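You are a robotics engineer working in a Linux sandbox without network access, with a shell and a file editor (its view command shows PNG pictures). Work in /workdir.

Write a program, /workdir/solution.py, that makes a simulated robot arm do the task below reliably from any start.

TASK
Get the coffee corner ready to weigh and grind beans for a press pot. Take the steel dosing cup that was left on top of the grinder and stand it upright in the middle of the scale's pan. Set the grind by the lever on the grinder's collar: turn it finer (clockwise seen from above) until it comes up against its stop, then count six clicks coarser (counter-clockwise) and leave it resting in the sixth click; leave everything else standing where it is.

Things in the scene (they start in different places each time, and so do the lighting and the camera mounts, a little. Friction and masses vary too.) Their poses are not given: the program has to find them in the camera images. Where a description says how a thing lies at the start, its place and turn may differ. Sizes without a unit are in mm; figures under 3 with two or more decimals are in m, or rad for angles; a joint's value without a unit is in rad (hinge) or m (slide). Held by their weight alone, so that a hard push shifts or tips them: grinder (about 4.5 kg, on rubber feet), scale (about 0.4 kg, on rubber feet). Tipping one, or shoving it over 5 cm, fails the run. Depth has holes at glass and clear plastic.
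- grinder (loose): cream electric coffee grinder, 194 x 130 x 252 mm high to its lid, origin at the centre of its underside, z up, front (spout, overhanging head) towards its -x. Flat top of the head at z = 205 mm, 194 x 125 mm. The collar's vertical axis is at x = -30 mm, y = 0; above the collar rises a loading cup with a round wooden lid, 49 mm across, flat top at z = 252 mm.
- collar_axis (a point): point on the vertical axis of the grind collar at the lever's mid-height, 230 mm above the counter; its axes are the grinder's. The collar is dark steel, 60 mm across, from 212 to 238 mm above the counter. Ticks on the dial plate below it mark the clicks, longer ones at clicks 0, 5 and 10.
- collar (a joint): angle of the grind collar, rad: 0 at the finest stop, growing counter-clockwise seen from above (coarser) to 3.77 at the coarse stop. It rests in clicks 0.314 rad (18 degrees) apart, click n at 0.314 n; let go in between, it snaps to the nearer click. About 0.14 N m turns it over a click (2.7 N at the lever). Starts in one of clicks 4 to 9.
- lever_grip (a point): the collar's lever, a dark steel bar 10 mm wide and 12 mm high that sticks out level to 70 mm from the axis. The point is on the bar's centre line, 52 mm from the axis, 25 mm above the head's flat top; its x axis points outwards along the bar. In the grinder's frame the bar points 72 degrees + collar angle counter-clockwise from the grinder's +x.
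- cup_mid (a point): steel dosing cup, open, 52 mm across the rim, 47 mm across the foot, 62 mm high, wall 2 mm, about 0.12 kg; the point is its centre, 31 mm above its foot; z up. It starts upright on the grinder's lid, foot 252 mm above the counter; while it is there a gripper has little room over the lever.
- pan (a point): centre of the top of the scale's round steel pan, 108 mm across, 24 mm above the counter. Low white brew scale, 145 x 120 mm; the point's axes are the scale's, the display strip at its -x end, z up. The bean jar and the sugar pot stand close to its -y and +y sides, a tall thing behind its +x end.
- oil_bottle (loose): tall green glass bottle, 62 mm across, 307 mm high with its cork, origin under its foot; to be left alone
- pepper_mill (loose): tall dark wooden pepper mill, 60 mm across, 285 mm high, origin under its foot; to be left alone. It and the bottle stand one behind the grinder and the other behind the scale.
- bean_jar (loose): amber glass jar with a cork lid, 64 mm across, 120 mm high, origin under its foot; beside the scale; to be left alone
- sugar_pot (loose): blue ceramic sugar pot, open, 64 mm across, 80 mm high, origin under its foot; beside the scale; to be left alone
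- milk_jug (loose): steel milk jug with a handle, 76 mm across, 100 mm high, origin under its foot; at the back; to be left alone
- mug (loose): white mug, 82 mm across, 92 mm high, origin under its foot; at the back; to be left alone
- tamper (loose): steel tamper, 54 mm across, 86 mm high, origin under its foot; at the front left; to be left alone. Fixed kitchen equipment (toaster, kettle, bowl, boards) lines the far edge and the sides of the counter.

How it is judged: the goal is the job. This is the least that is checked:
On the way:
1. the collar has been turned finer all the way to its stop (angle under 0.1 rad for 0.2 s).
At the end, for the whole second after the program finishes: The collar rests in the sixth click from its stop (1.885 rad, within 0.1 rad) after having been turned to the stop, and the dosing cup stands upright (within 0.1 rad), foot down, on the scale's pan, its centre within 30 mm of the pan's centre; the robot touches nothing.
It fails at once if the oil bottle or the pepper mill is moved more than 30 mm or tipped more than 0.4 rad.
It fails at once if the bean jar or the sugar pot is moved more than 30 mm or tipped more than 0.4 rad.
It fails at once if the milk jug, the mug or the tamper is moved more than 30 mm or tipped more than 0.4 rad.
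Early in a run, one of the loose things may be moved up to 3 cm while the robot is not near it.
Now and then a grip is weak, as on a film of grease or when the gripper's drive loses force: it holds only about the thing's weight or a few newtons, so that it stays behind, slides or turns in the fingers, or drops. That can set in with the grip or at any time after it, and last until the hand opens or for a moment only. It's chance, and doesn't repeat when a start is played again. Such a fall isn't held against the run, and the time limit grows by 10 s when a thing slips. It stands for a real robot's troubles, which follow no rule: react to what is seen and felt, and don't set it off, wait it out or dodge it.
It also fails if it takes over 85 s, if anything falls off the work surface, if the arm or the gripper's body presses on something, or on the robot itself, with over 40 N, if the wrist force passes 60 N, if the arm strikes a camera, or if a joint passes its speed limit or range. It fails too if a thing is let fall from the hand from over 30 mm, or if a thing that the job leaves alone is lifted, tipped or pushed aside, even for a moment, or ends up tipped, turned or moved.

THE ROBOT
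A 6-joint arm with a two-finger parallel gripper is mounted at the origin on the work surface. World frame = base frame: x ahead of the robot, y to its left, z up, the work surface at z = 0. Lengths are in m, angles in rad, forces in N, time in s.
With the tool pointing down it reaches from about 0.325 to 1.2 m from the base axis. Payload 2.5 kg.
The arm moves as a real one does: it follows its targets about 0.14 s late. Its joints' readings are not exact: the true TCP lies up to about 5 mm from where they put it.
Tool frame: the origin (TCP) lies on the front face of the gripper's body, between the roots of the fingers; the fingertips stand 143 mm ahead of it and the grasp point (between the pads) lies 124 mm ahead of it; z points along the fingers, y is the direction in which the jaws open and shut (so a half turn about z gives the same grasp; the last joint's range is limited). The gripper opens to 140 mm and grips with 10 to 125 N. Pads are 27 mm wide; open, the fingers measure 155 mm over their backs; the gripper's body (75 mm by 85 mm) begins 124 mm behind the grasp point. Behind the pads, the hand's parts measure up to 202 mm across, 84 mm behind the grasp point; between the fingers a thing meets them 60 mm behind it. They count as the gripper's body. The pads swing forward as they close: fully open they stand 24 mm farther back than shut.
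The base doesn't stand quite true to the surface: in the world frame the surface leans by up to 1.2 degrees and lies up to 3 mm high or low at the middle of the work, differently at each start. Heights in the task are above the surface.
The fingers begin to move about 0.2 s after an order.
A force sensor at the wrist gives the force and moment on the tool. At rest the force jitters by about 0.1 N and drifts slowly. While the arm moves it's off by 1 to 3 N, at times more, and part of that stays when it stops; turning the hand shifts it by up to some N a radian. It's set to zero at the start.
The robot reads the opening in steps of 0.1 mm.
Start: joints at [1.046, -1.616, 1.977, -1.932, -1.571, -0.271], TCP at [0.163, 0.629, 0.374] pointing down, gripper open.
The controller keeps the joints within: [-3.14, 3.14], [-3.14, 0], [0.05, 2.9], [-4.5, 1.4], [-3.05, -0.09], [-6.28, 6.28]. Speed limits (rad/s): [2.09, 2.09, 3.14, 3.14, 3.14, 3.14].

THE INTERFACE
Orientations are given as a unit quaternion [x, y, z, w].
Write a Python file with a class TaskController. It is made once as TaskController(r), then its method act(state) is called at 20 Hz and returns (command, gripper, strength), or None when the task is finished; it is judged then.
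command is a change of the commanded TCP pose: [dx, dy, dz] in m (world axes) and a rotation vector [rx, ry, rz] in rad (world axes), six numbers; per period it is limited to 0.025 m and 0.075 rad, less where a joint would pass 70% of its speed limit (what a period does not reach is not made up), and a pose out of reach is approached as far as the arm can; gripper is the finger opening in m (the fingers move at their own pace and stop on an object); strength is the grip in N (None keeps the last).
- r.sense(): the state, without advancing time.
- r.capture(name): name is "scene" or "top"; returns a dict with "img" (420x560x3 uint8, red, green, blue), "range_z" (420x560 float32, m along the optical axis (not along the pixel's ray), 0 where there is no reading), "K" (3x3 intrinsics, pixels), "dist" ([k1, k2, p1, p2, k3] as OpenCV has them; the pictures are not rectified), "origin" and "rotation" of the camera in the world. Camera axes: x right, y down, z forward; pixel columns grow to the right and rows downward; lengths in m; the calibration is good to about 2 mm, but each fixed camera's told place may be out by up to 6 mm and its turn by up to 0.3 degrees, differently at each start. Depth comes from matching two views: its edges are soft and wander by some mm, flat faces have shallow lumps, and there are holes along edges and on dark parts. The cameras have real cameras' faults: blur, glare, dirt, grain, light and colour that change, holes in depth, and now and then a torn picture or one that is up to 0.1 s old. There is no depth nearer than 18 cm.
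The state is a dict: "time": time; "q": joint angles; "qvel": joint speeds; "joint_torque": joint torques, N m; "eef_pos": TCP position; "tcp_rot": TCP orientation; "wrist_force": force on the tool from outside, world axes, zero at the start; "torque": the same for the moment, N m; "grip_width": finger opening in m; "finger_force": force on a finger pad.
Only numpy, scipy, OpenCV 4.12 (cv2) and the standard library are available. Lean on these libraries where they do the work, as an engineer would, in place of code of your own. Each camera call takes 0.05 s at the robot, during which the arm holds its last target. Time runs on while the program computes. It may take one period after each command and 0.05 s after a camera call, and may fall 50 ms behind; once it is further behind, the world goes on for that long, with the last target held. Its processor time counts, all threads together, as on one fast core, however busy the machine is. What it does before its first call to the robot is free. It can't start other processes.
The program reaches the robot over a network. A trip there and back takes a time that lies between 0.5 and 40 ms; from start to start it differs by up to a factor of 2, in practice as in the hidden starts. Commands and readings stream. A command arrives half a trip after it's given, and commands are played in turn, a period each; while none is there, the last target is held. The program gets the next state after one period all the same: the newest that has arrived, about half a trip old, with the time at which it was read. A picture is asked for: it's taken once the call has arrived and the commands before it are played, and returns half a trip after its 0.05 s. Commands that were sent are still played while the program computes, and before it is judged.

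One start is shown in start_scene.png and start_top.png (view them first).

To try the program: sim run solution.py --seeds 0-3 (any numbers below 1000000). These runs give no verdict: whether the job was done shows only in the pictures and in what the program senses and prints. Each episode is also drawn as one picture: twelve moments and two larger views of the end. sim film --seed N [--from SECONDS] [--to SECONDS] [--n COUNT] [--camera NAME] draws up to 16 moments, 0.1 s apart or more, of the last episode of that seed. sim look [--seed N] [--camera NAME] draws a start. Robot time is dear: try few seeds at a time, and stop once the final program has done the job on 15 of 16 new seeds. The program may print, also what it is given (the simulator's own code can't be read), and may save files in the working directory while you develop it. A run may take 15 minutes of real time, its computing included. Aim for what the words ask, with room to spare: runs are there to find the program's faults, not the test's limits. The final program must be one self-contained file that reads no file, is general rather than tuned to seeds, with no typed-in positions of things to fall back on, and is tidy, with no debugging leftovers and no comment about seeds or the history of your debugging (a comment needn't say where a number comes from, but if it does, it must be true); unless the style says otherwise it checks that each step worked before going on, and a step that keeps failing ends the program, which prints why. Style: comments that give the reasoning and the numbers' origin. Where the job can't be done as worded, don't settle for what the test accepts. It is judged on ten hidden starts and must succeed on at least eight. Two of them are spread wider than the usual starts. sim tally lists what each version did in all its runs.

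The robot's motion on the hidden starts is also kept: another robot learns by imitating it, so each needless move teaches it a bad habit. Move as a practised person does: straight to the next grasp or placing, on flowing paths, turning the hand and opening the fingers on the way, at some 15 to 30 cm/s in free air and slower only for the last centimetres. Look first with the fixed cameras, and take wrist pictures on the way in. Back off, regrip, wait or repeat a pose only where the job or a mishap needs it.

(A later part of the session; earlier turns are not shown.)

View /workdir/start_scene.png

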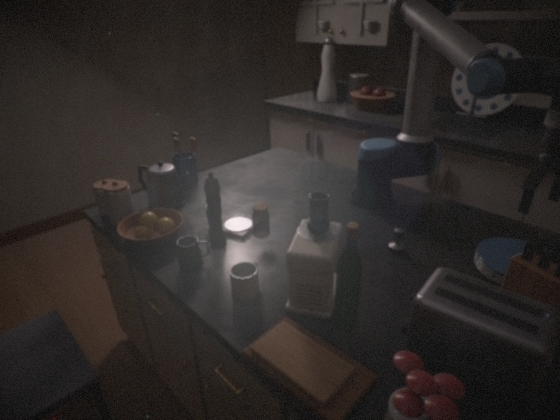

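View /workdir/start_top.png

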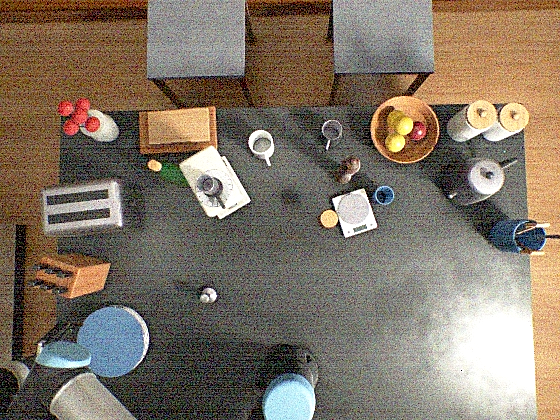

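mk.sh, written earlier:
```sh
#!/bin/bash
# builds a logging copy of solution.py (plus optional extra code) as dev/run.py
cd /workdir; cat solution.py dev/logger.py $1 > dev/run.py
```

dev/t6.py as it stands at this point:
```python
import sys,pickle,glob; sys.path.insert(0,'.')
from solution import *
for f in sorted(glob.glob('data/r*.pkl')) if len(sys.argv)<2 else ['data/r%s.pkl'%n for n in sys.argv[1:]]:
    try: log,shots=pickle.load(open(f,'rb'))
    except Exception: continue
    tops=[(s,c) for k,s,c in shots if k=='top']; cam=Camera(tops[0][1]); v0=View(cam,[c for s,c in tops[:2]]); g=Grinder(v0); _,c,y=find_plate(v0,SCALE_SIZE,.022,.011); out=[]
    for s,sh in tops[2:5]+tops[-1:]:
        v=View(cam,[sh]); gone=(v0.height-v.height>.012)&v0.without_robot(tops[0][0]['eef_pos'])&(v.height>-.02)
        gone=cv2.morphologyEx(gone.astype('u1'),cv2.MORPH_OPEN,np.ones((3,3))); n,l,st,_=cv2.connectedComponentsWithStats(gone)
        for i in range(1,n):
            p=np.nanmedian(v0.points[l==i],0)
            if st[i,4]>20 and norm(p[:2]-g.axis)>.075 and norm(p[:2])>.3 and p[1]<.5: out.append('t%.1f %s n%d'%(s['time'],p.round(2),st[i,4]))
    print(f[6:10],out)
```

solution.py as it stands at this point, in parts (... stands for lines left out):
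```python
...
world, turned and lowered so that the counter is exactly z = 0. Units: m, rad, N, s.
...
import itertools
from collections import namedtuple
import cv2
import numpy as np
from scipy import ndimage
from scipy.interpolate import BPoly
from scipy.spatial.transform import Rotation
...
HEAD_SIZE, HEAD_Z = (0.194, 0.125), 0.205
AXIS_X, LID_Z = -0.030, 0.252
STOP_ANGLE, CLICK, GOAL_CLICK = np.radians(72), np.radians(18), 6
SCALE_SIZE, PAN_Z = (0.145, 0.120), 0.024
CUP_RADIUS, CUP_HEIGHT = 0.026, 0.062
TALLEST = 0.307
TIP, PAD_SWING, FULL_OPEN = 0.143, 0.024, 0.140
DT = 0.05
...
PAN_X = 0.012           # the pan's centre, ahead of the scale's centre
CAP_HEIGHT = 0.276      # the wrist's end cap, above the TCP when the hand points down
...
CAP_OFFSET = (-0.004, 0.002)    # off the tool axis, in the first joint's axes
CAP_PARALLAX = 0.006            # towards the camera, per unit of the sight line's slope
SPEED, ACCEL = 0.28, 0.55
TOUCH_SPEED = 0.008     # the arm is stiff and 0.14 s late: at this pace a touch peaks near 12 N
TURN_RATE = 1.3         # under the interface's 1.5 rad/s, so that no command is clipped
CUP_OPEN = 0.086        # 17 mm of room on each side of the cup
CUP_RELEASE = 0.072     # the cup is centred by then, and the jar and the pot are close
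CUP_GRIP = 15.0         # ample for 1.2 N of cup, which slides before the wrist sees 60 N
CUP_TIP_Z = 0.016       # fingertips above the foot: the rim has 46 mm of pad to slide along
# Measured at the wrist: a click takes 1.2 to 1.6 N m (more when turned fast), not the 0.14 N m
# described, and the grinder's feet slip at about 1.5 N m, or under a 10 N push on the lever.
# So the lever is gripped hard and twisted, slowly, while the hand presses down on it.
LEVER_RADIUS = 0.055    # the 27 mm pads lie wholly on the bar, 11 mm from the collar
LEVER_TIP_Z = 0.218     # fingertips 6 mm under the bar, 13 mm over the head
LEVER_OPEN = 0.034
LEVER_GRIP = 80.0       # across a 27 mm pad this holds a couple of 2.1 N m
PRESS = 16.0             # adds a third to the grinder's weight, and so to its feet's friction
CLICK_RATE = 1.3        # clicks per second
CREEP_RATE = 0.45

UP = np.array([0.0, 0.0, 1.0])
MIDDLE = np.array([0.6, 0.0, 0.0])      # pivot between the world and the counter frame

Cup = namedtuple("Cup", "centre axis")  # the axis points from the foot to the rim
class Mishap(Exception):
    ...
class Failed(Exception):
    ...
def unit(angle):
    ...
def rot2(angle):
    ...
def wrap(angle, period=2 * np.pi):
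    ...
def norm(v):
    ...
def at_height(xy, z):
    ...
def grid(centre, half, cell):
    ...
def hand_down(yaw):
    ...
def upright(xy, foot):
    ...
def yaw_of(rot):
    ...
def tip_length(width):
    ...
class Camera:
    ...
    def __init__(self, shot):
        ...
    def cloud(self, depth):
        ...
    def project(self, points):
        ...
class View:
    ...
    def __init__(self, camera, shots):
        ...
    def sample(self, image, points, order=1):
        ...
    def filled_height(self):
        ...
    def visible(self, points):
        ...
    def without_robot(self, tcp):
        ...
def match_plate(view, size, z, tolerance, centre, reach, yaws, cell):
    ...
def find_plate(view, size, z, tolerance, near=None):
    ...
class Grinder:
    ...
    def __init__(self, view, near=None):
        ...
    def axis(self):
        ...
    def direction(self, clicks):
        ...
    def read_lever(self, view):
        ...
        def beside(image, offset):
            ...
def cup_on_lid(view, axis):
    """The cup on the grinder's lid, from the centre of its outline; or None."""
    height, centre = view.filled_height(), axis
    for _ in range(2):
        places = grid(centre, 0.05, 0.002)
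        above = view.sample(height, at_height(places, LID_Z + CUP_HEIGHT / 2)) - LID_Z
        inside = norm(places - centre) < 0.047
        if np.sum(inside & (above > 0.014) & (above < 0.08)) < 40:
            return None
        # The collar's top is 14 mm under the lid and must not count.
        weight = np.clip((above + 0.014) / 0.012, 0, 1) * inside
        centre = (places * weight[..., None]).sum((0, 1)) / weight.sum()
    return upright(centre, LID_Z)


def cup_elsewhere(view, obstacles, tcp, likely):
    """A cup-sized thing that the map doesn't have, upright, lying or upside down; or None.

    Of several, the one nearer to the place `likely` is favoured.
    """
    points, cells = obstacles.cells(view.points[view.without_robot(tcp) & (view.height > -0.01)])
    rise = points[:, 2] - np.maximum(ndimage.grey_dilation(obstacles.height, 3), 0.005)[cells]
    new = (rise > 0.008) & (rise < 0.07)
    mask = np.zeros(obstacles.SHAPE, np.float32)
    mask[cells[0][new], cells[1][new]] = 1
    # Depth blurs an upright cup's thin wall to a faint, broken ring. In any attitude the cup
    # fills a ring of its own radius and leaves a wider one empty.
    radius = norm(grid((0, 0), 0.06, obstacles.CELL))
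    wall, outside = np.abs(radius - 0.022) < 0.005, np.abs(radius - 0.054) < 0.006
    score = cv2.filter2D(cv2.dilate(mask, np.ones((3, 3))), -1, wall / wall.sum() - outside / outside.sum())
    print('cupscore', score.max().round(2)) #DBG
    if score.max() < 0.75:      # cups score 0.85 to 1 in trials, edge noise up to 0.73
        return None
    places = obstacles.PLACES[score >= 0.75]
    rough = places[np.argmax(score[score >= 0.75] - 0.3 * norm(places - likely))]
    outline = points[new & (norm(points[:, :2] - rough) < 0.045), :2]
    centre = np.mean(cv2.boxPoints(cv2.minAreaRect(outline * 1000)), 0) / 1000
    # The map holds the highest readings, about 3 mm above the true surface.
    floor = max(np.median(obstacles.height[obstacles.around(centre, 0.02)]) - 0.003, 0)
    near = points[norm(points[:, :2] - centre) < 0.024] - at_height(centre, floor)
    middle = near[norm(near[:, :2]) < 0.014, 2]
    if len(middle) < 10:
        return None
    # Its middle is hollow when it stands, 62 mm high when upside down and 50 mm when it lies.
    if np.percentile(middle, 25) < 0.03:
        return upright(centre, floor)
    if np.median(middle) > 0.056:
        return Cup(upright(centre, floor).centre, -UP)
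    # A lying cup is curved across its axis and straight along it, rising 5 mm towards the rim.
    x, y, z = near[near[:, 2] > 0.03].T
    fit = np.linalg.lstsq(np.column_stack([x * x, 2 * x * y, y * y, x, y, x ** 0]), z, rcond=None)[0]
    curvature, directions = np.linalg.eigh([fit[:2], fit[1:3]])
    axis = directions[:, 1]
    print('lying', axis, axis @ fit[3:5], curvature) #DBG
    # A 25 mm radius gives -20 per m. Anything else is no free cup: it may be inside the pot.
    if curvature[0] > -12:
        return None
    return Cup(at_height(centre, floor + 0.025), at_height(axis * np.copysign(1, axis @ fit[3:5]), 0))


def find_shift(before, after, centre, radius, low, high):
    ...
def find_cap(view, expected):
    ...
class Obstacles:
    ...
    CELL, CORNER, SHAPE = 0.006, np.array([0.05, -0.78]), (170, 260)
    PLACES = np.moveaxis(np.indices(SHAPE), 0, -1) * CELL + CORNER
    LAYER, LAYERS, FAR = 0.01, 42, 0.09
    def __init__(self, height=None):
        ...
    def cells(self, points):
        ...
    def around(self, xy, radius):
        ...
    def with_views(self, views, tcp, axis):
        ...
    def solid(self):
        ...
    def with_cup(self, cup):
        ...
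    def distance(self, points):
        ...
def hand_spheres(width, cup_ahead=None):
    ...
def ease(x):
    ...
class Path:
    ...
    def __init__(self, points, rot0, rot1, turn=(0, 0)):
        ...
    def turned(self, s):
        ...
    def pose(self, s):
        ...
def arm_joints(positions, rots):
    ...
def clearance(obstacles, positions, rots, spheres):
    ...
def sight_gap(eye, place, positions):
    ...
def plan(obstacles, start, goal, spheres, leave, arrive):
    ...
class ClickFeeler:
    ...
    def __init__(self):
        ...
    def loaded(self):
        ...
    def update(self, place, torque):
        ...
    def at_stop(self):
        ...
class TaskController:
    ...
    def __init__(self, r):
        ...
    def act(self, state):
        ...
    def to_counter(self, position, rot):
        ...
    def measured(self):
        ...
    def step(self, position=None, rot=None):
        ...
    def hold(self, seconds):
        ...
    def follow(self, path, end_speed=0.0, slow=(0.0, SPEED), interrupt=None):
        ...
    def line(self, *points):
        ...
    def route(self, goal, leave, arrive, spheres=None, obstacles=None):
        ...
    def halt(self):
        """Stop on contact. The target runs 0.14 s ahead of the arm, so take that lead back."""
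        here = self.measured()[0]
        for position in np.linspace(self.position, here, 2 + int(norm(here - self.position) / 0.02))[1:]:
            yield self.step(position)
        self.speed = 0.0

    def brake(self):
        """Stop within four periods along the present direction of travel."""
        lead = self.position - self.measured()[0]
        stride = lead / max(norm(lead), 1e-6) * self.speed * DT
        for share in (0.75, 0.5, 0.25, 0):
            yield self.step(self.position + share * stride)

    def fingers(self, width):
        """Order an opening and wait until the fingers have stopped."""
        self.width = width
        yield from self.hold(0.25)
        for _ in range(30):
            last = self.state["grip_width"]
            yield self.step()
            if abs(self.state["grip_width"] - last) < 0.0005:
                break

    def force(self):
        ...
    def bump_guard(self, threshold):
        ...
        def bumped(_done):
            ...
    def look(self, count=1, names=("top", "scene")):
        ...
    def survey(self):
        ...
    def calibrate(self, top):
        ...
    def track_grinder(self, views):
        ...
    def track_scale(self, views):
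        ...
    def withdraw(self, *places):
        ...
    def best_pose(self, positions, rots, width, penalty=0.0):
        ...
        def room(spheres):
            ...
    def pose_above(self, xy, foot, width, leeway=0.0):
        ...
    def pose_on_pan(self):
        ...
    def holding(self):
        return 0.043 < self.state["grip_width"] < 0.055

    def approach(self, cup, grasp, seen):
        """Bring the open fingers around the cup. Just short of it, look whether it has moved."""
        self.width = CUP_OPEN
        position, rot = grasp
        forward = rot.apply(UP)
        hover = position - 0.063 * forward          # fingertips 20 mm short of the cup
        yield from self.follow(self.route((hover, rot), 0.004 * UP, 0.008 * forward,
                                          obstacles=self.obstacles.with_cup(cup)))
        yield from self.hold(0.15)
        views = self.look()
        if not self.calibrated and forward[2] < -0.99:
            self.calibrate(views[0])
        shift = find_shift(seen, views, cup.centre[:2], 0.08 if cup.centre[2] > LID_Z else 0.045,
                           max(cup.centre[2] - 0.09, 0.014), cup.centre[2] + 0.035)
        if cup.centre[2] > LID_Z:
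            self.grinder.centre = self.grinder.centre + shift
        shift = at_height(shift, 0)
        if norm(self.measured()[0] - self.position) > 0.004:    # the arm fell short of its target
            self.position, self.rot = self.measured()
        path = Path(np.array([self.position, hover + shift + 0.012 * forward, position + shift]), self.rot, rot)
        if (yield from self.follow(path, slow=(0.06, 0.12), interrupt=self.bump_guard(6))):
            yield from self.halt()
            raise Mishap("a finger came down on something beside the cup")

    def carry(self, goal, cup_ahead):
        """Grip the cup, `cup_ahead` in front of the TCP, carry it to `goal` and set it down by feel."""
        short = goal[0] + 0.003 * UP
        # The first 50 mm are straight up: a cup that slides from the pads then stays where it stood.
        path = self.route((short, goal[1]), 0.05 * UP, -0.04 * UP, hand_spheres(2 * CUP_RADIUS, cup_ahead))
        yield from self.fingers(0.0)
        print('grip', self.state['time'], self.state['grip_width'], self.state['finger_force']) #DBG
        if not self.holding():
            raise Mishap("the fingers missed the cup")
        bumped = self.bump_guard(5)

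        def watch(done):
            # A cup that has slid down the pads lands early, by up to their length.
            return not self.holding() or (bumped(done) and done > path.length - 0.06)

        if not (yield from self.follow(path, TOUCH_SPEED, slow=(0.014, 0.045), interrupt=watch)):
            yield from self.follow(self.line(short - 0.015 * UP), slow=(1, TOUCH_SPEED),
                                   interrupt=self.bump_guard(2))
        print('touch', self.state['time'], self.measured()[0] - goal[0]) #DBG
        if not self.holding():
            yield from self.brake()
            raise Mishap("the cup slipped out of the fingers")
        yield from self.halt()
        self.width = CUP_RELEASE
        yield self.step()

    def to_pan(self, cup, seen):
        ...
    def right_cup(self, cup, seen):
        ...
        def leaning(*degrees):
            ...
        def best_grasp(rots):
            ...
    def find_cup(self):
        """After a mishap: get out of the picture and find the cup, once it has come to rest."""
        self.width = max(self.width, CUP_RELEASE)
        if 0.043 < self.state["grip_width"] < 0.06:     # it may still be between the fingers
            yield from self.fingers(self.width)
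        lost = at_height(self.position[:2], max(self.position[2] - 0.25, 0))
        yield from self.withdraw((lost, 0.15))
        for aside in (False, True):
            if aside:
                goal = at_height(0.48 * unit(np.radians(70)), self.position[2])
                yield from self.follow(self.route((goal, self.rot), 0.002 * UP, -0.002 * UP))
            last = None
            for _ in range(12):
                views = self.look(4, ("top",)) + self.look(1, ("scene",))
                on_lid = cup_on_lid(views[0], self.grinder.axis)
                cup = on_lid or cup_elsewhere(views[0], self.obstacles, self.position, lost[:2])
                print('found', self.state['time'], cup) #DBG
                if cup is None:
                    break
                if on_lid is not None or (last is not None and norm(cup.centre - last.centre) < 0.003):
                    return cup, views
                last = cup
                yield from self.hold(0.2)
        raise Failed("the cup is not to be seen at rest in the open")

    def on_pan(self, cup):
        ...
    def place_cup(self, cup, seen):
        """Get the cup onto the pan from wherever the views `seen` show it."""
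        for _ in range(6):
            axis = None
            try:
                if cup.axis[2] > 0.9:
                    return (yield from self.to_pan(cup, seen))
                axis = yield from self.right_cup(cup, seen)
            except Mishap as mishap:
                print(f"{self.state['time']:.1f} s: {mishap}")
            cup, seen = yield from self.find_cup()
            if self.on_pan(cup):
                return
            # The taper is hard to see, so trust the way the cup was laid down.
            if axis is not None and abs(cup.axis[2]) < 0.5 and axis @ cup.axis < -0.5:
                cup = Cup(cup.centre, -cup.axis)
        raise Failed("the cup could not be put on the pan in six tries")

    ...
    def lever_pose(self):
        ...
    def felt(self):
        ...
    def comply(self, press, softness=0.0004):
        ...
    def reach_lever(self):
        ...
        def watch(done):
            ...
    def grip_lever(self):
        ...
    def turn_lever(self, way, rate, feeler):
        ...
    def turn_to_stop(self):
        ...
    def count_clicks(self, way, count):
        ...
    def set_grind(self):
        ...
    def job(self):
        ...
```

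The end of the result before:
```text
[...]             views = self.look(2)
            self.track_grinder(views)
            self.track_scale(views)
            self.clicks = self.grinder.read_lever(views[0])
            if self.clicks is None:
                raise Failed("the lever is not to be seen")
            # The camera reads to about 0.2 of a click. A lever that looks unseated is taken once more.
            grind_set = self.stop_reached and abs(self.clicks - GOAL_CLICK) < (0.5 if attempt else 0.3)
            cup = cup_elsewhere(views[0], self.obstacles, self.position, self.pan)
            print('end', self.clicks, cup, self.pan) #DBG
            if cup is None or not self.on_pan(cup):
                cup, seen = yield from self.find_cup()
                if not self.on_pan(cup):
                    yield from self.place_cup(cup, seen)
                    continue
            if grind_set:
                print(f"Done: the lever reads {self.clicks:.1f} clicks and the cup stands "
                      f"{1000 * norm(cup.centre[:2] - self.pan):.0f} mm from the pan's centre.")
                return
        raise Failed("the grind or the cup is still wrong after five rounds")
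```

```bash
cd /workdir && cat dev/ed.py && cat dev/inj.py && cat dev/mk.sh && python3 - <<'E'
exec(open('dev/ed.py').read())
rep('''        return 0.043 < self.state["grip_width"] < 0.055
''','''        """Whether the opening fits the cup, even askew; the jar and the pot are 64 mm across."""
        return 0.043 < self.state["grip_width"] < 0.060
''')
rep('''        if 0.043 < self.state["grip_width"] < 0.06:     # it may still be between the fingers''','''        if 0.043 < self.state["grip_width"] < 0.068:    # it may still be between the fingers''')
rep('''if on_lid is not None or (last is not None and norm(cup.centre - last.centre) < 0.003):''','''if on_lid is not None or (last is not None and norm((cup.centre - last.centre)[:2]) < 0.004):''')
rep('''    floor = max(np.median(obstacles.height[obstacles.around(centre, 0.02)]) - 0.003, 0)''','''    floor = max(np.percentile(obstacles.height[obstacles.around(centre, 0.02)], 65) - 0.003, 0)''')
rep('''        for _ in range(6):
            axis = None''','''        for _ in range(8):
            axis = None''')
rep('in six tries','in eight tries')
rep("PRESS = 16.0             # adds","PRESS = 16.0            # adds")
save()
E
```

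```text
s=open('/workdir/solution.py').read()
def between(a,b,new):
    global s
    i=s.index(a); j=s.index(b,i) if b else len(s); s=s[:i]+new+s[j:]
def rep(a,b):
    global s
    assert a in s,a
    s=s.replace(a,b)
def save(): open('/workdir/solution.py','w').write(s)
_Logged = TaskController
class TaskController(_Logged):
    _t0=None
    def act(s, st):
        c=super().act(st)
        if c is None: return c
        if s._t0 is None and st['finger_force']>10 and s.holding(): s._t0=st['time']; s._dl=DELAYS[int(abs(s.r.shots[0][2]['origin'].sum())*1e6)%len(DELAYS)]; print('inject',s._t0+s._dl)
        if s._t0 is not None and 0<st['time']-s._t0-s._dl<0.25 and s.width==0: c=(c[0],0.056,c[2])
        return c
#!/bin/bash
# builds a logging copy of solution.py (plus optional extra code) as dev/run.py
cd /workdir; cat solution.py dev/logger.py $1 > dev/run.py
```

```bash
cd /workdir && (echo "DELAYS=[1.2,1.8,2.4,2.8]"; cat dev/inj.py) > dev/inj4.py && dev/mk.sh dev/inj4.py && sim run dev/run.py --seeds 23-26 2>&1 | grep -v -E "^(room|regr|cupscore|shift|calib)" | cut -c1-220
```

```text
seed 23: stopped at 9.01 s: the force at the wrist passed 60 N (9.01 s, 0.4 s of it while the program computed)
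  peaks (forces smoothed over 0.04 s; joint_speed as a share of its limit): {'wrist_N': 60.98, 'joint_speed': 0.29}
  printed:
    survey [ 0.669 -0.115] 0.7504915783575618 6.949999999999998 [ 0.0028 -0.0018] [0.4656 0.2371] -0.24434609527920614
    room 0.04 0.0
    room 0.03 0.0
    calib [-0.2 -5.  -2.4] [-0.     -0.     -0.0016] -0.4660729244465837
    room 0.03 0.0
    inject 8.3917
    grip 6.1917 0.0519 15.48265474894311
    touch 8.9417 [-0.0007 -0.0023  0.0528]
seed 24: ran (29.42 s, 0.57 s of it while the program computed)
  peaks (forces smoothed over 0.04 s; joint_speed as a share of its limit): {'wrist_N': 32.57, 'joint_speed': 0.34}
  printed:
    survey [ 0.61  -0.257] -0.23561944901923446 7.9499999999999975 [0.0009 0.0022] [0.558 0.18 ] 0.0
    room 0.04 0.0
    room 0.032 0.0
    calib [-3.4  7.  -2.9] [0.    0.    0.002] -0.7048510393834554
    room 0.032 0.0
    inject 9.075
    grip 6.525 0.0504 5.279496448638383
    touch 9.675 [0.0007 0.     0.0052]
    regr 0.6749250485204379 [-0.001  0.   ] -0.0
    gripped 14.55 0.0051 79.18110021470056 give t 2.1 [ 0.3827 -0.9239]
    stop 21.25 0.03930805679224862 [-7.49 -6.52 -5.48 -4.5  -3.53 -2.55 -1.51 -0.54] [1.32 1.22 1.25 1.17 1.19 1.23 1.24 1.4 ] (np.float64(0.067), np.float64(1.11)) [ 0.0013 -0.0038 -0.0017]
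    done 26.0 5.939308056792249 [0.54 1.52 2.5  3.54 4.51 5.49] [1.35 1.48 1.38 1.35 1.34 1.29] [-0.0005 -0.0034 -0.0019] (np.float64(5.8401212464295975), array([-0.1649, -1.1354, 16.5067]), np.float64(0.0084526544463073
    regr 0.7254314969687068 [0.001 0.   ] -0.5
    cupscore 1.0
    end 5.999999999999998 Cup(centre=array([0.5596, 0.1874, 0.0545], dtype=float32), axis=array([0., 0., 1.])) [0.558 0.18 ]
    Done: the lever reads 6.0 clicks and the cup stands 8 mm from the pan's centre.
    LOG 6971
seed 25: ran (25.21 s, 0.47 s of it while the program computed)
  peaks (forces smoothed over 0.04 s; joint_speed as a share of its limit): {'wrist_N': 28.19, 'joint_speed': 0.34}
  printed:
    survey [0.428 0.177] -0.32288591161895097 4.949999999999998 [0.0025 0.0022] [ 0.4298 -0.1837] 0.19198621771937624
    room 0.04 0.0
    room 0.033 0.0
    calib [-4.9  0.1  0.1] [-0.    -0.    -0.002] 0.046994496602463076
    room 0.033 0.0
    inject 7.35
    grip 4.7 0.050100000000000006 16.93866829125909
    touch 7.85 [-0.     0.     0.003]
    regr 0.7108041662460548 [0. 0.] 0.5
    gripped 12.475 0.0056 79.16836160357889 give t 0.2 [-0.5878 -0.809 ]
    stop 16.975 0.030837939949618087 [-4.44 -3.53 -2.55 -1.51 -0.47] [1.29 1.22 1.24 1.22 1.31] (np.float64(0.044), np.float64(0.67)) [ 0.0027 -0.0014 -0.0016]
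    done 21.725 5.930837939949618 [0.38 1.31 2.28 3.26 4.3  5.27] [0.88 0.83 0.75 0.71 0.69 0.76] [-0.0025 -0.0021 -0.0017] (np.float64(5.824007985126841), array([ 0.0643, -3.0223, 15.2852]), np.float64(-0.02177216808196
    regr 0.7300668735206972 [-0.001 -0.001] 0.5
    cupscore 1.0
    end 5.749999999999998 Cup(centre=array([ 0.4317, -0.1846,  0.0608], dtype=float32), axis=array([0., 0., 1.])) [ 0.4298 -0.1837]
    Done: the lever reads 5.7 clicks and the cup stands 2 mm from the pan's centre.
    LOG 0175
seed 26: ran (15.47 s, 0.55 s of it while the program computed)
  peaks (forces smoothed over 0.04 s; joint_speed as a share of its limit): {'wrist_N': 2.7, 'joint_speed': 0.25}
  printed:
    survey [0.496 0.311] 0.296705972839036 6.949999999999998 [0.0017 0.0007] [ 0.582 -0.222] 0.0
    room 0.039 0.0
    room 0.032 0.0
    calib [-4.2 -0.2 -1.1] [-0.     -0.     -0.0001] 0.2606365792604844
    shift [ 0.    -0.004  0.   ] 298 22
    room 0.032 0.0
    inject 5.4333
    grip 4.4333 0.05 17.546164460945874
    touch 5.9833 [-0.0642  0.3004  0.2507]
    6.2 s: the cup slipped out of the fingers
    cupscore 0.9
    lying [-0.7725  0.635 ] 0.04704200193053998 [-28.8382  -3.187 ]
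    found 8.1917 Cup(centre=array([0.4246, 0.1762, 0.025 ]), axis=array([-0.7725,  0.635 ,  0.    ]))
    found 8.75 Cup(centre=array([0.4523, 0.2988, 0.283 ]), axis=array([0., 0., 1.]))
    room 0.04 0.0
    room 0.032 0.0
    room 0.032 0.0
    grip 11.7417 0.0 0.0
    11.7 s: the fingers missed the cup
    cupscore 0.95
    lying [-0.8641  0.5034] 0.10557552229617218 [-29.9389  -3.5696]
    found 13.6 Cup(centre=array([0.4237, 0.176 , 0.025 ]), axis=array([-0.8641,  0.5034,  0.    ]))
    cupscore 0.91
    lying [-0.8438  0.5367] 0.020224551681830134 [-34.0787  -5.2249]
    found 14.1083 Cup(centre=array([0.425 , 0.1776, 0.025 ]), axis=array([-0.8438,  0.5367,  0.    ]))
    Stopped at 13.8 s: there is no room for the hand around the fallen cup
    LOG 0136
seed 23 drawn, picture: /workdir/pics/film_55_23.png
seed 24 drawn, picture: /workdir/pics/film_55_24.png
seed 25 drawn, picture: /workdir/pics/film_55_25.png
seed 26 drawn, picture: /workdir/pics/film_55_26.png
4 run
```

View /workdir/pics/film_55_26.png

```bash
cd /workdir && sim film --seed 23 --from 8.0 --to 9.0 --n 10; cat dev/v9.py; cat dev/logger.py
```

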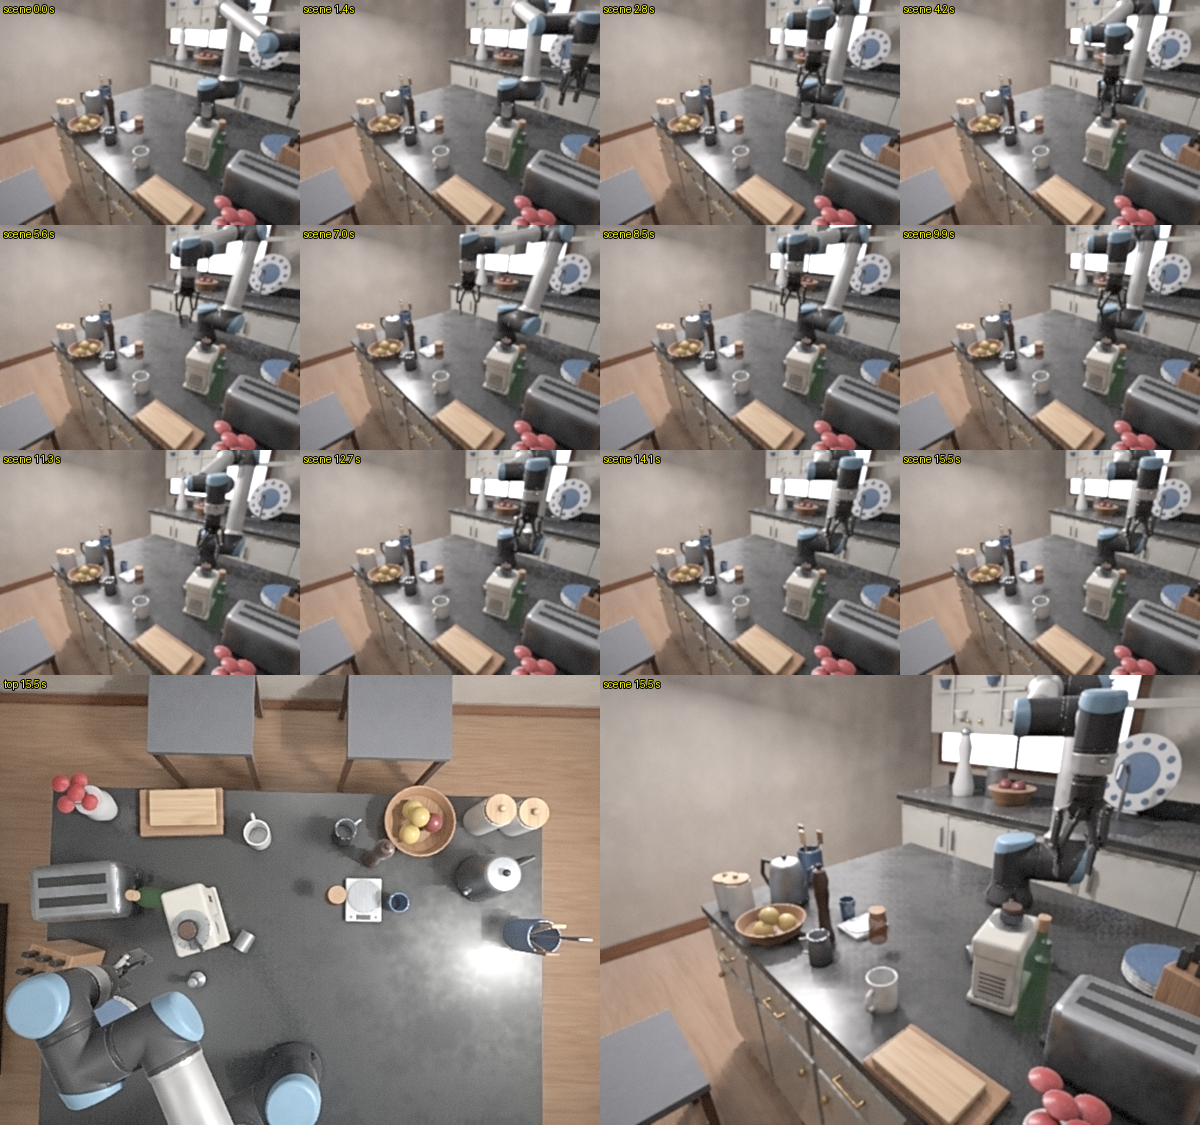

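```text
picture: /workdir/pics/part_3_23.png
import sys,pickle; sys.path.insert(0,'.')
from solution import *
n=sys.argv[1]; log,shots=pickle.load(open('data/r%s.pkl'%n,'rb')); tops=[(s['time'],c) for k,s,c in shots if k=='top']; cam=Camera(tops[0][1]); T=[]
for a in sys.argv[2:]:
    t,x,y=map(float,a.split(',')); sh=[c for tt,c in tops if t-.55<tt<t]; v=View(cam,sh)
    G=np.array([x,y])+grid((0,0),.1,.0005)[::-1,::-1]; u,w,_=cam.project(at_height(G,.03)); u=u.astype('f4'); w=w.astype('f4')
    h=cv2.applyColorMap(np.clip(np.nan_to_num(v.height)/.09*255,0,255).astype(np.uint8),cv2.COLORMAP_TURBO); h[v.depth==0]=0
    T.append(np.vstack([cv2.remap(sh[0]['img'][...,::-1].copy(),u,w,2),cv2.remap(h,u,w,0)]))
cv2.imwrite('dev/all.png',np.hstack(T))

import pickle as _pk, time as _tm
_Base = TaskController
class _R:
    def __init__(s, r): s.r=r; s.shots=[]
    def sense(s): return s.r.sense()
    def capture(s, n):
        c=s.r.capture(n); s.shots.append((n,s.r.sense(),c)); return c
class TaskController(_Base):
    def __init__(s, r):
        np.set_printoptions(precision=4,suppress=True,linewidth=200); s._log=[]; super().__init__(_R(r))
    def act(s, st):
        try: c=super().act(st)
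        except Exception:
            import traceback; print(traceback.format_exc()); c=None
        if c is not None:
            s._log.append(dict(st,cmd=s.position.copy(),w=c[1],meas=s.to_counter(st['eef_pos'],Rotation.identity())[0],axis=s.grinder.axis,gyaw=s.grinder.yaw))
        else:
            n='%04d'%(abs(s.r.shots[0][2]['origin'].sum())*1e6%10000); print('LOG',n)
            _pk.dump((s._log,s.r.shots[:24]),open('/workdir/data/r%s.pkl'%n,'wb'))
        return c
```

View /workdir/pics/part_3_23.png

```bash
cd /workdir && cat > dev/t9.py <<'E'
import sys,pickle; sys.path.insert(0,'.')
from solution import *
log,shots=pickle.load(open('data/r0136.pkl','rb')); tops=[(s['time'],c,s) for k,s,c in shots if k=='top']; cam=Camera(tops[0][1])
axis=log[0]['axis']; print(axis)
for t,c,s in tops:
    v=View(cam,[c]); print(round(t,2), cup_on_lid(v,axis), s['eef_pos'].round(3))
for T in (8.2,8.76):
  v=View(cam,[c for t,c,s in tops if T-.4<t<T]); 
  places=grid(axis,.06,.006); print((v.sample(v.filled_height(),at_height(places,.283))*1000).astype(int))
E
python3 -c "import numpy as np; np.set_printoptions(linewidth=200); exec(open('dev/t9.py').read())"
```

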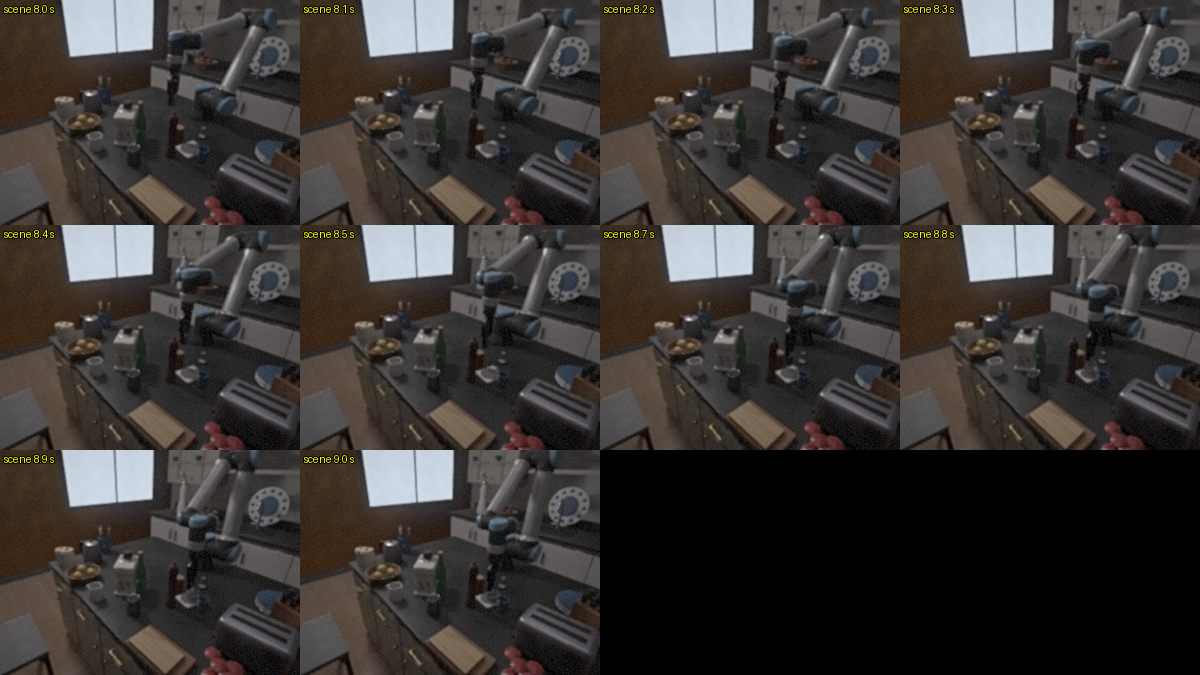

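```text
[0.46731086 0.30222885]
0.06 Cup(centre=array([0.46855759, 0.30283055, 0.283     ]), axis=array([0., 0., 1.])) [0.163 0.629 0.374]
0.12 Cup(centre=array([0.46938399, 0.30288223, 0.283     ]), axis=array([0., 0., 1.])) [0.163 0.629 0.374]
2.95 Cup(centre=array([0.47971315, 0.31143138, 0.283     ]), axis=array([0., 0., 1.])) [0.472 0.305 0.47 ]
3.97 Cup(centre=array([0.47971831, 0.31390396, 0.283     ]), axis=array([0., 0., 1.])) [0.475 0.305 0.409]
7.95 None [0.456 0.184 0.474]
8.01 None [0.456 0.184 0.474]
8.07 None [0.456 0.184 0.474]
8.13 Cup(centre=array([0.45324997, 0.29775654, 0.283     ]), axis=array([0., 0., 1.])) [0.456 0.184 0.474]
8.51 Cup(centre=array([0.45300749, 0.29875779, 0.283     ]), axis=array([0., 0., 1.])) [0.456 0.184 0.474]
8.57 None [0.456 0.184 0.474]
8.62 None [0.456 0.184 0.474]
8.69 Cup(centre=array([0.45189814, 0.29863512, 0.283     ]), axis=array([0., 0., 1.])) [0.456 0.184 0.474]
10.16 Cup(centre=array([0.48133337, 0.31533334, 0.283     ]), axis=array([0., 0., 1.])) [0.459 0.301 0.471]
11.19 Cup(centre=array([0.47768394, 0.30827595, 0.283     ]), axis=array([0., 0., 1.])) [0.459 0.301 0.409]
13.36 None [0.379 0.401 0.47 ]
13.42 None [0.379 0.401 0.47 ]
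[[738 743 745 746 746 747 747 747 747 746 747 747 747 747 747 747 746 747 747 747 747]
 [737 742 745 746 747 747 747 746 746 747 746 747 747 747 747 747 747 747 748 748 747]
 [737 742 745 746 747 747 746 747 747 747 747 747 747 746 747 747 747 747 747 747 746]
 [735 741 743 745 746 747 746 746 747 746 746 747 747 746 746 746 746 747 746 746 746]
 [732 738 742 743 746 746 746 745 745 745 746 746 747 745 746 746 747 746 746 746 747]
 [728 734 739 742 743 745 745 746 746 746 746 747 746 746 746 746 746 746 746 746 745]
 [721 729 736 739 742 743 744 745 745 746 746 745 746 745 745 745 745 745 746 744 743]
 [710 721 729 735 739 741 743 744 744 745 745 745 745 746 744 744 745 745 744 743 740]
 [694 709 720 726 732 737 740 742 743 743 743 744 743 743 743 743 743 742 741 740 740]
 [677 690 703 715 723 729 735 738 739 740 741 741 741 740 739 738 738 738 738 739 638]
 [658 669 680 693 706 717 726 733 734 736 737 736 734 730 726 719 730 736 738 488   0]
 [632 638 648 659 675 691 710 719 724 726 725 720 702 649 532 421 394 218  10   2   1]
 [481 402 515 491 587 637 644 632 617 606 634 562 446 330 233 211 197 100   6   0   0]
 [218 211 244 278 317 360 361 346 399 307 267 255 253 224 205 203 200 136  10   0   0]
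 [203 200 201 205 217 237 252 254 250 251 248 243 230 210 204 203 201 168  51   1   0]
 [204 203 202 202 205 215 229 237 240 239 232 221 209 207 204 204 204 189  92   2  -1]
 [203 204 203 203 203 204 209 218 220 216 210 206 205 204 204 205 204 194 108   9   1]
 [202 204 203 203 204 203 205 206 203 203 202 202 204 205 206 205 205 192 148  31   0]
 [199 203 204 203 204 202 203 203 201 202 203 202 205 206 206 205 205 198 179  93   5]
 [194 201 202 200 202 201 203 203 202 204 202 205 202 204 206 205 204 203 190 150  32]
 [192 200 203 202 203 202 202 202 203 203 203 203 202 203 204 204 203 203 200 186 107]]
[[737 742 744 746 746 747 747 747 747 747 747 747 747 748 747 747 747 748 747 746 747]
 [737 742 745 745 747 747 746 747 747 747 747 747 747 748 747 746 747 748 747 747 747]
 [736 741 744 746 746 748 747 747 747 747 747 747 747 747 747 746 746 746 746 747 746]
 [735 740 743 745 746 747 747 747 746 747 747 746 746 746 746 746 746 746 747 746 746]
 [733 738 742 744 745 746 746 747 746 746 746 746 746 746 746 745 746 746 746 746 746]
 [730 735 739 743 744 744 745 745 746 746 746 746 746 746 746 746 745 746 746 745 744]
 [722 729 735 738 741 743 744 745 745 746 746 746 745 745 746 746 745 745 746 745 744]
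 [709 720 727 733 737 740 743 743 744 745 745 745 744 745 745 745 745 745 744 742 741]
 [692 706 717 724 730 736 739 741 742 744 744 744 744 744 743 743 743 742 741 740 740]
 [675 686 700 711 719 727 734 737 739 741 741 741 742 741 741 740 740 739 739 739 638]
 [656 666 677 690 703 716 725 729 732 734 737 737 734 735 729 720 729 736 737 488   0]
 [631 640 649 659 674 695 707 716 719 719 722 718 712 653 552 482 429 226  13   0   0]
 [491 496 503 580 598 605 621 588 512 461 448 477 423 339 242 209 199 132   4  -1   0]
 [223 216 207 214 264 330 340 286 268 266 259 258 247 218 204 204 202 154   6  -4  -3]
 [206 205 204 207 211 227 242 249 250 250 247 237 221 206 202 203 203 155  40   0   0]
 [206 206 203 203 204 212 227 236 241 238 230 217 204 201 201 203 203 175  72   3  -1]
 [204 205 202 203 204 204 211 219 219 214 209 203 202 202 204 202 203 182  56   4   0]
 [201 203 202 201 202 203 204 205 202 201 203 203 202 203 204 203 202 191 121   9   1]
 [197 203 202 202 201 203 203 203 203 203 203 201 203 203 206 205 204 197 166  34   2]
 [193 202 201 200 204 204 204 204 204 202 203 203 203 203 204 205 203 201 180  95   2]
 [190 200 200 201 204 203 203 204 203 202 202 202 202 204 206 205 202 202 200 171  36]]
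```

```bash
cd /workdir && python3 - <<'E'
exec(open('dev/ed.py').read())
between('    def brake(self):','    def fingers(','')
rep('''        if not self.holding():
            yield from self.brake()
            raise Mishap("the cup slipped out of the fingers")
        yield from self.halt()
        self.width = CUP_RELEASE
        yield self.step()
''','''        landed = self.holding()
        self.width = CUP_RELEASE if landed else self.width
        yield from self.halt()
        if not landed:
            raise Mishap("the cup slipped out of the fingers")
''') if False else None
rep('''        if not self.holding():
            yield from self.brake()
            raise Mishap("the cup slipped out of the fingers")
        yield from self.halt()
''','''        yield from self.halt()
        if not self.holding():
            raise Mishap("the cup slipped out of the fingers")
''')
rep('"""Stop on contact. The target','"""Stop at once. The target')
rep('''    height, centre = view.filled_height(), axis
    for _ in range(2):''','''    # Where the arm hides the lid, its blurred edge would pass for a cup.
    if view.visible(at_height(grid(axis, 0.03, 0.006), LID_Z + CUP_HEIGHT)) < 0.9:
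        return None
    height, centre = view.filled_height(), axis
    for _ in range(2):''')
rep('''        yield from self.withdraw((lost, 0.15))''','''        yield from self.withdraw((lost, 0.15), (at_height(self.grinder.axis, LID_Z), 0.06))''')
save()
E
cat > dev/t10.py <<'E'
import sys,pickle,glob; sys.path.insert(0,'.')
from solution import *
for f in sorted(glob.glob('data/r*.pkl')):
    try:
        log,shots=pickle.load(open(f,'rb')); tops=[c for k,s,c in shots if k=='top']; cam=Camera(tops[0]); v=View(cam,tops[:2]); axis=log[0]['axis']
        print(f, round(v.visible(at_height(grid(axis, 0.03, 0.006), LID_Z + CUP_HEIGHT)),2), cup_on_lid(v,axis) is not None, axis.round(2))
    except Exception as e: print(f,'x',type(e))
E
python3 dev/t10.py
cat > dev/inj5.py <<'E'
_Logged = TaskController
class TaskController(_Logged):
    _t0=None
    def holding(s): return super().holding() and not (s._t0 is not None and 0.3<s.state['time']-s._t0-s._dl<0.8)
    def act(s, st):
        c=super().act(st)
        if c is None: return c
        if s._t0 is None and st['finger_force']>10 and s.holding(): s._t0=st['time']; s._dl=DELAYS[int(abs(s.r.shots[0][2]['origin'].sum())*1e6)%len(DELAYS)]; print('inject',s._t0+s._dl)
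        if s._t0 is not None and 0<st['time']-s._t0-s._dl<0.25 and s.width==0: c=(c[0],0.056,c[2])
        return c
E
(echo "DELAYS=[1.2,1.8,2.4,2.8]"; cat dev/inj5.py) > dev/inj4.py && dev/mk.sh dev/inj4.py && sim run dev/run.py --seeds 23,27 2>&1 | grep -v -E "^ +(room|regr|cupscore|shift|calib)" | cut -c1-220
```

```text
data/r0136.pkl 1.0 True [0.47 0.3 ]
data/r0175.pkl 1.0 True [0.4  0.19]
data/r0248.pkl 1.0 True [ 0.54 -0.28]
data/r0361.pkl 1.0 True [ 0.44 -0.22]
data/r1082.pkl 1.0 True [0.45 0.2 ]
data/r2674.pkl 1.0 True [ 0.46 -0.11]
data/r3277.pkl 1.0 True [0.46 0.18]
data/r4291.pkl 1.0 True [0.49 0.21]
data/r4682.pkl 1.0 True [0.51 0.2 ]
data/r5025.pkl 1.0 True [ 0.6  -0.13]
data/r5431.pkl 1.0 True [ 0.42 -0.29]
data/r5821.pkl 1.0 True [ 0.6  -0.17]
data/r6083.pkl 1.0 True [0.46 0.26]
data/r6355.pkl 1.0 True [0.43 0.3 ]
data/r6376.pkl 1.0 True [ 0.57 -0.27]
data/r6595.pkl 1.0 True [ 0.53 -0.19]
data/r6971.pkl 1.0 True [ 0.58 -0.25]
data/r7513.pkl 1.0 True [ 0.53 -0.33]
data/r7599.pkl 1.0 True [0.59 0.2 ]
data/r8049.pkl 1.0 True [0.54 0.22]
data/r8417.pkl 1.0 True [ 0.43 -0.18]
data/r8457.pkl 1.0 True [0.56 0.32]
data/r9115.pkl 1.0 True [0.5  0.33]
data/r9175.pkl 1.0 True [ 0.51 -0.28]
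seed 23: ran (35.48 s, 0.68 s of it while the program computed)
  peaks (forces smoothed over 0.04 s; joint_speed as a share of its limit): {'wrist_N': 30.13, 'joint_speed': 0.29}
  printed:
    survey [ 0.669 -0.115] 0.7504915783575618 6.949999999999998 [ 0.0028 -0.0018] [0.4656 0.2371] -0.24434609527920614
    inject 8.3917
    grip 6.2917 0.050300000000000004 9.601460668200161
    touch 6.8917 [ 0.1799 -0.3735  0.2799]
    6.9 s: the cup slipped out of the fingers
    found 8.8417 Cup(centre=array([ 0.6508, -0.1367,  0.283 ]), axis=array([0., 0., 1.]))
    grip 11.8917 0.05 17.15379077475518
    touch 15.6417 [0.    0.    0.001]
    gripped 21.0167 0.0056 79.07420584701867 give t -1.2 [ 0.8746 -0.4848]
    stop 26.9667 0.05637750858154062 [-6.49 -5.52 -4.54 -3.5  -2.53 -1.55 -0.51] [1.32 1.31 1.32 1.29 1.23 1.3  1.33] (np.float64(0.067), np.float64(0.86)) [-0.0008  0.0019 -0.0019]
    done 31.7167 5.956377508581541 [0.62 1.54 2.58 3.55 4.53 5.5 ] [1.32 1.27 1.23 1.22 1.24 1.22] [-0.0015  0.0001 -0.0021] (np.float64(5.8571393079124965), array([ 1.5883, -1.4515, 15.6282]), np.float64(-0.060961953089
    end 5.949999999999998 Cup(centre=array([0.4675, 0.2461, 0.0566], dtype=float32), axis=array([0., 0., 1.])) [0.4656 0.2371]
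    Done: the lever reads 5.9 clicks and the cup stands 9 mm from the pan's centre.
    LOG 6614
seed 27: ran (87.36 s, 1.44 s of it while the program computed)
  peaks (forces smoothed over 0.04 s; joint_speed as a share of its limit): {'wrist_N': 31.53, 'joint_speed': 0.58}
  printed:
    survey [ 0.62  -0.252] -0.5061454830783555 8.799999999999997 [-0.0012 -0.0015] [0.4678 0.2157] -0.19198621771937624
    inject 7.4833
    grip 6.4833 0.0504 16.871912969157314
    touch 7.7833 [ 0.0862 -0.3126  0.2405]
    7.9 s: the cup slipped out of the fingers
    lying [-0.9614 -0.2751] -0.03170271027548432 [-36.3617  -0.6727]
    found 10.2917 Cup(centre=array([ 0.6341, -0.0419,  0.025 ]), axis=array([0.9614, 0.2751, 0.    ]))
    lying [-0.9659 -0.2589] 0.013315647240774706 [-33.4004  -1.2671]
    found 10.8 Cup(centre=array([ 0.6339, -0.0429,  0.025 ]), axis=array([-0.9659, -0.2589,  0.    ]))
    grip 14.55 0.0502 43.23382759976084
    touch 18.3 [-0.     -0.     -0.0062]
    found 21.4583 Cup(centre=array([ 0.5593, -0.0866,  0.031 ]), axis=array([-0., -0., -1.]))
    found 21.9583 Cup(centre=array([ 0.5575, -0.0848,  0.031 ]), axis=array([-0., -0., -1.]))
    grip 25.6333 0.0489 44.63633023719808
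    touch 29.0833 [-0.      0.     -0.0039]
    lying [-0.6749 -0.7379] -0.030513715785153248 [-31.5874  -3.9235]
    found 32.2333 Cup(centre=array([0.6055, 0.0745, 0.025 ]), axis=array([0.6749, 0.7379, 0.    ]))
    lying [-0.6704 -0.742 ] -0.01383536419586605 [-25.4392  -1.7931]
    found 32.7417 Cup(centre=array([0.6072, 0.0748, 0.025 ]), axis=array([0.6704, 0.742 , 0.    ]))
    grip 36.3167 0.0499 42.99343097045494
    touch 40.1167 [-0.     -0.      0.0005]
    lying [-0.6689 -0.7434] 0.02507287339488394 [-32.7098  -6.325 ]
    found 42.825 Cup(centre=array([0.601 , 0.3225, 0.025 ]), axis=array([-0.6689, -0.7434,  0.    ]))
    lying [-0.6283 -0.778 ] 0.04913823201386454 [-39.4969  -0.5845]
    found 43.3333 Cup(centre=array([0.5997, 0.3264, 0.025 ]), axis=array([-0.6283, -0.778 ,  0.    ]))
    lying [-0.656  -0.7548] 0.024617772804476884 [-37.1576  -6.7609]
    found 43.8333 Cup(centre=array([0.6008, 0.324 , 0.025 ]), axis=array([-0.656 , -0.7548,  0.    ]))
    grip 47.4833 0.050300000000000004 43.2468563380462
    touch 51.3833 [0.     0.     0.0002]
    found 54.3333 Cup(centre=array([0.5644, 0.0794, 0.031 ]), axis=array([0., 0., 1.]))
    found 54.8417 Cup(centre=array([0.566 , 0.0807, 0.031 ]), axis=array([0., 0., 1.]))
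    grip 58.5583 0.0519 15.291718037847135
    touch 61.0583 [-0.0001 -0.      0.0012]
    gripped 65.975 0.0053 79.97620482608909 give t -3.0 [ 0.4226 -0.9063]
    stop 73.525 0.019554627970730307 [-8.43 -7.45 -6.48 -5.5  -4.46 -3.55 -2.51 -1.54 -0.5 ] [1.38 1.33 1.29 1.16 1.13 1.23 1.2  1.31 1.34] (np.float64(0.067), np.float64(0.98)) [ 0.0019  0.0043 -0.0018]
    74.2 s: the lever is jammed
    end 0.9999999999999996 Cup(centre=array([0.4633, 0.2153, 0.0578], dtype=float32), axis=array([0., 0., 1.])) [0.4678 0.2157]
    gripped 79.875 0.0054 79.7765325878447 give t 1.8 [-0.8746  0.4848]
    done 83.825 5.9 [1.51 2.48 3.52 4.5  5.47] [1.34 1.33 1.39 1.3  1.21] [-0.0005  0.0017 -0.0019] (np.float64(5.81831350721417), array([-0.0771,  0.2469, 16.9318]), np.float64(-0.10919112828009353))
    end 5.949999999999998 Cup(centre=array([0.4668, 0.2161, 0.0578], dtype=float32), axis=array([0., 0., 1.])) [0.4678 0.2157]
    Done: the lever reads 5.9 clicks and the cup stands 1 mm from the pan's centre.
    LOG 1600
seed 23 drawn, picture: /workdir/pics/film_57_23.png
seed 27 drawn, picture: /workdir/pics/film_57_27.png
2 run
```

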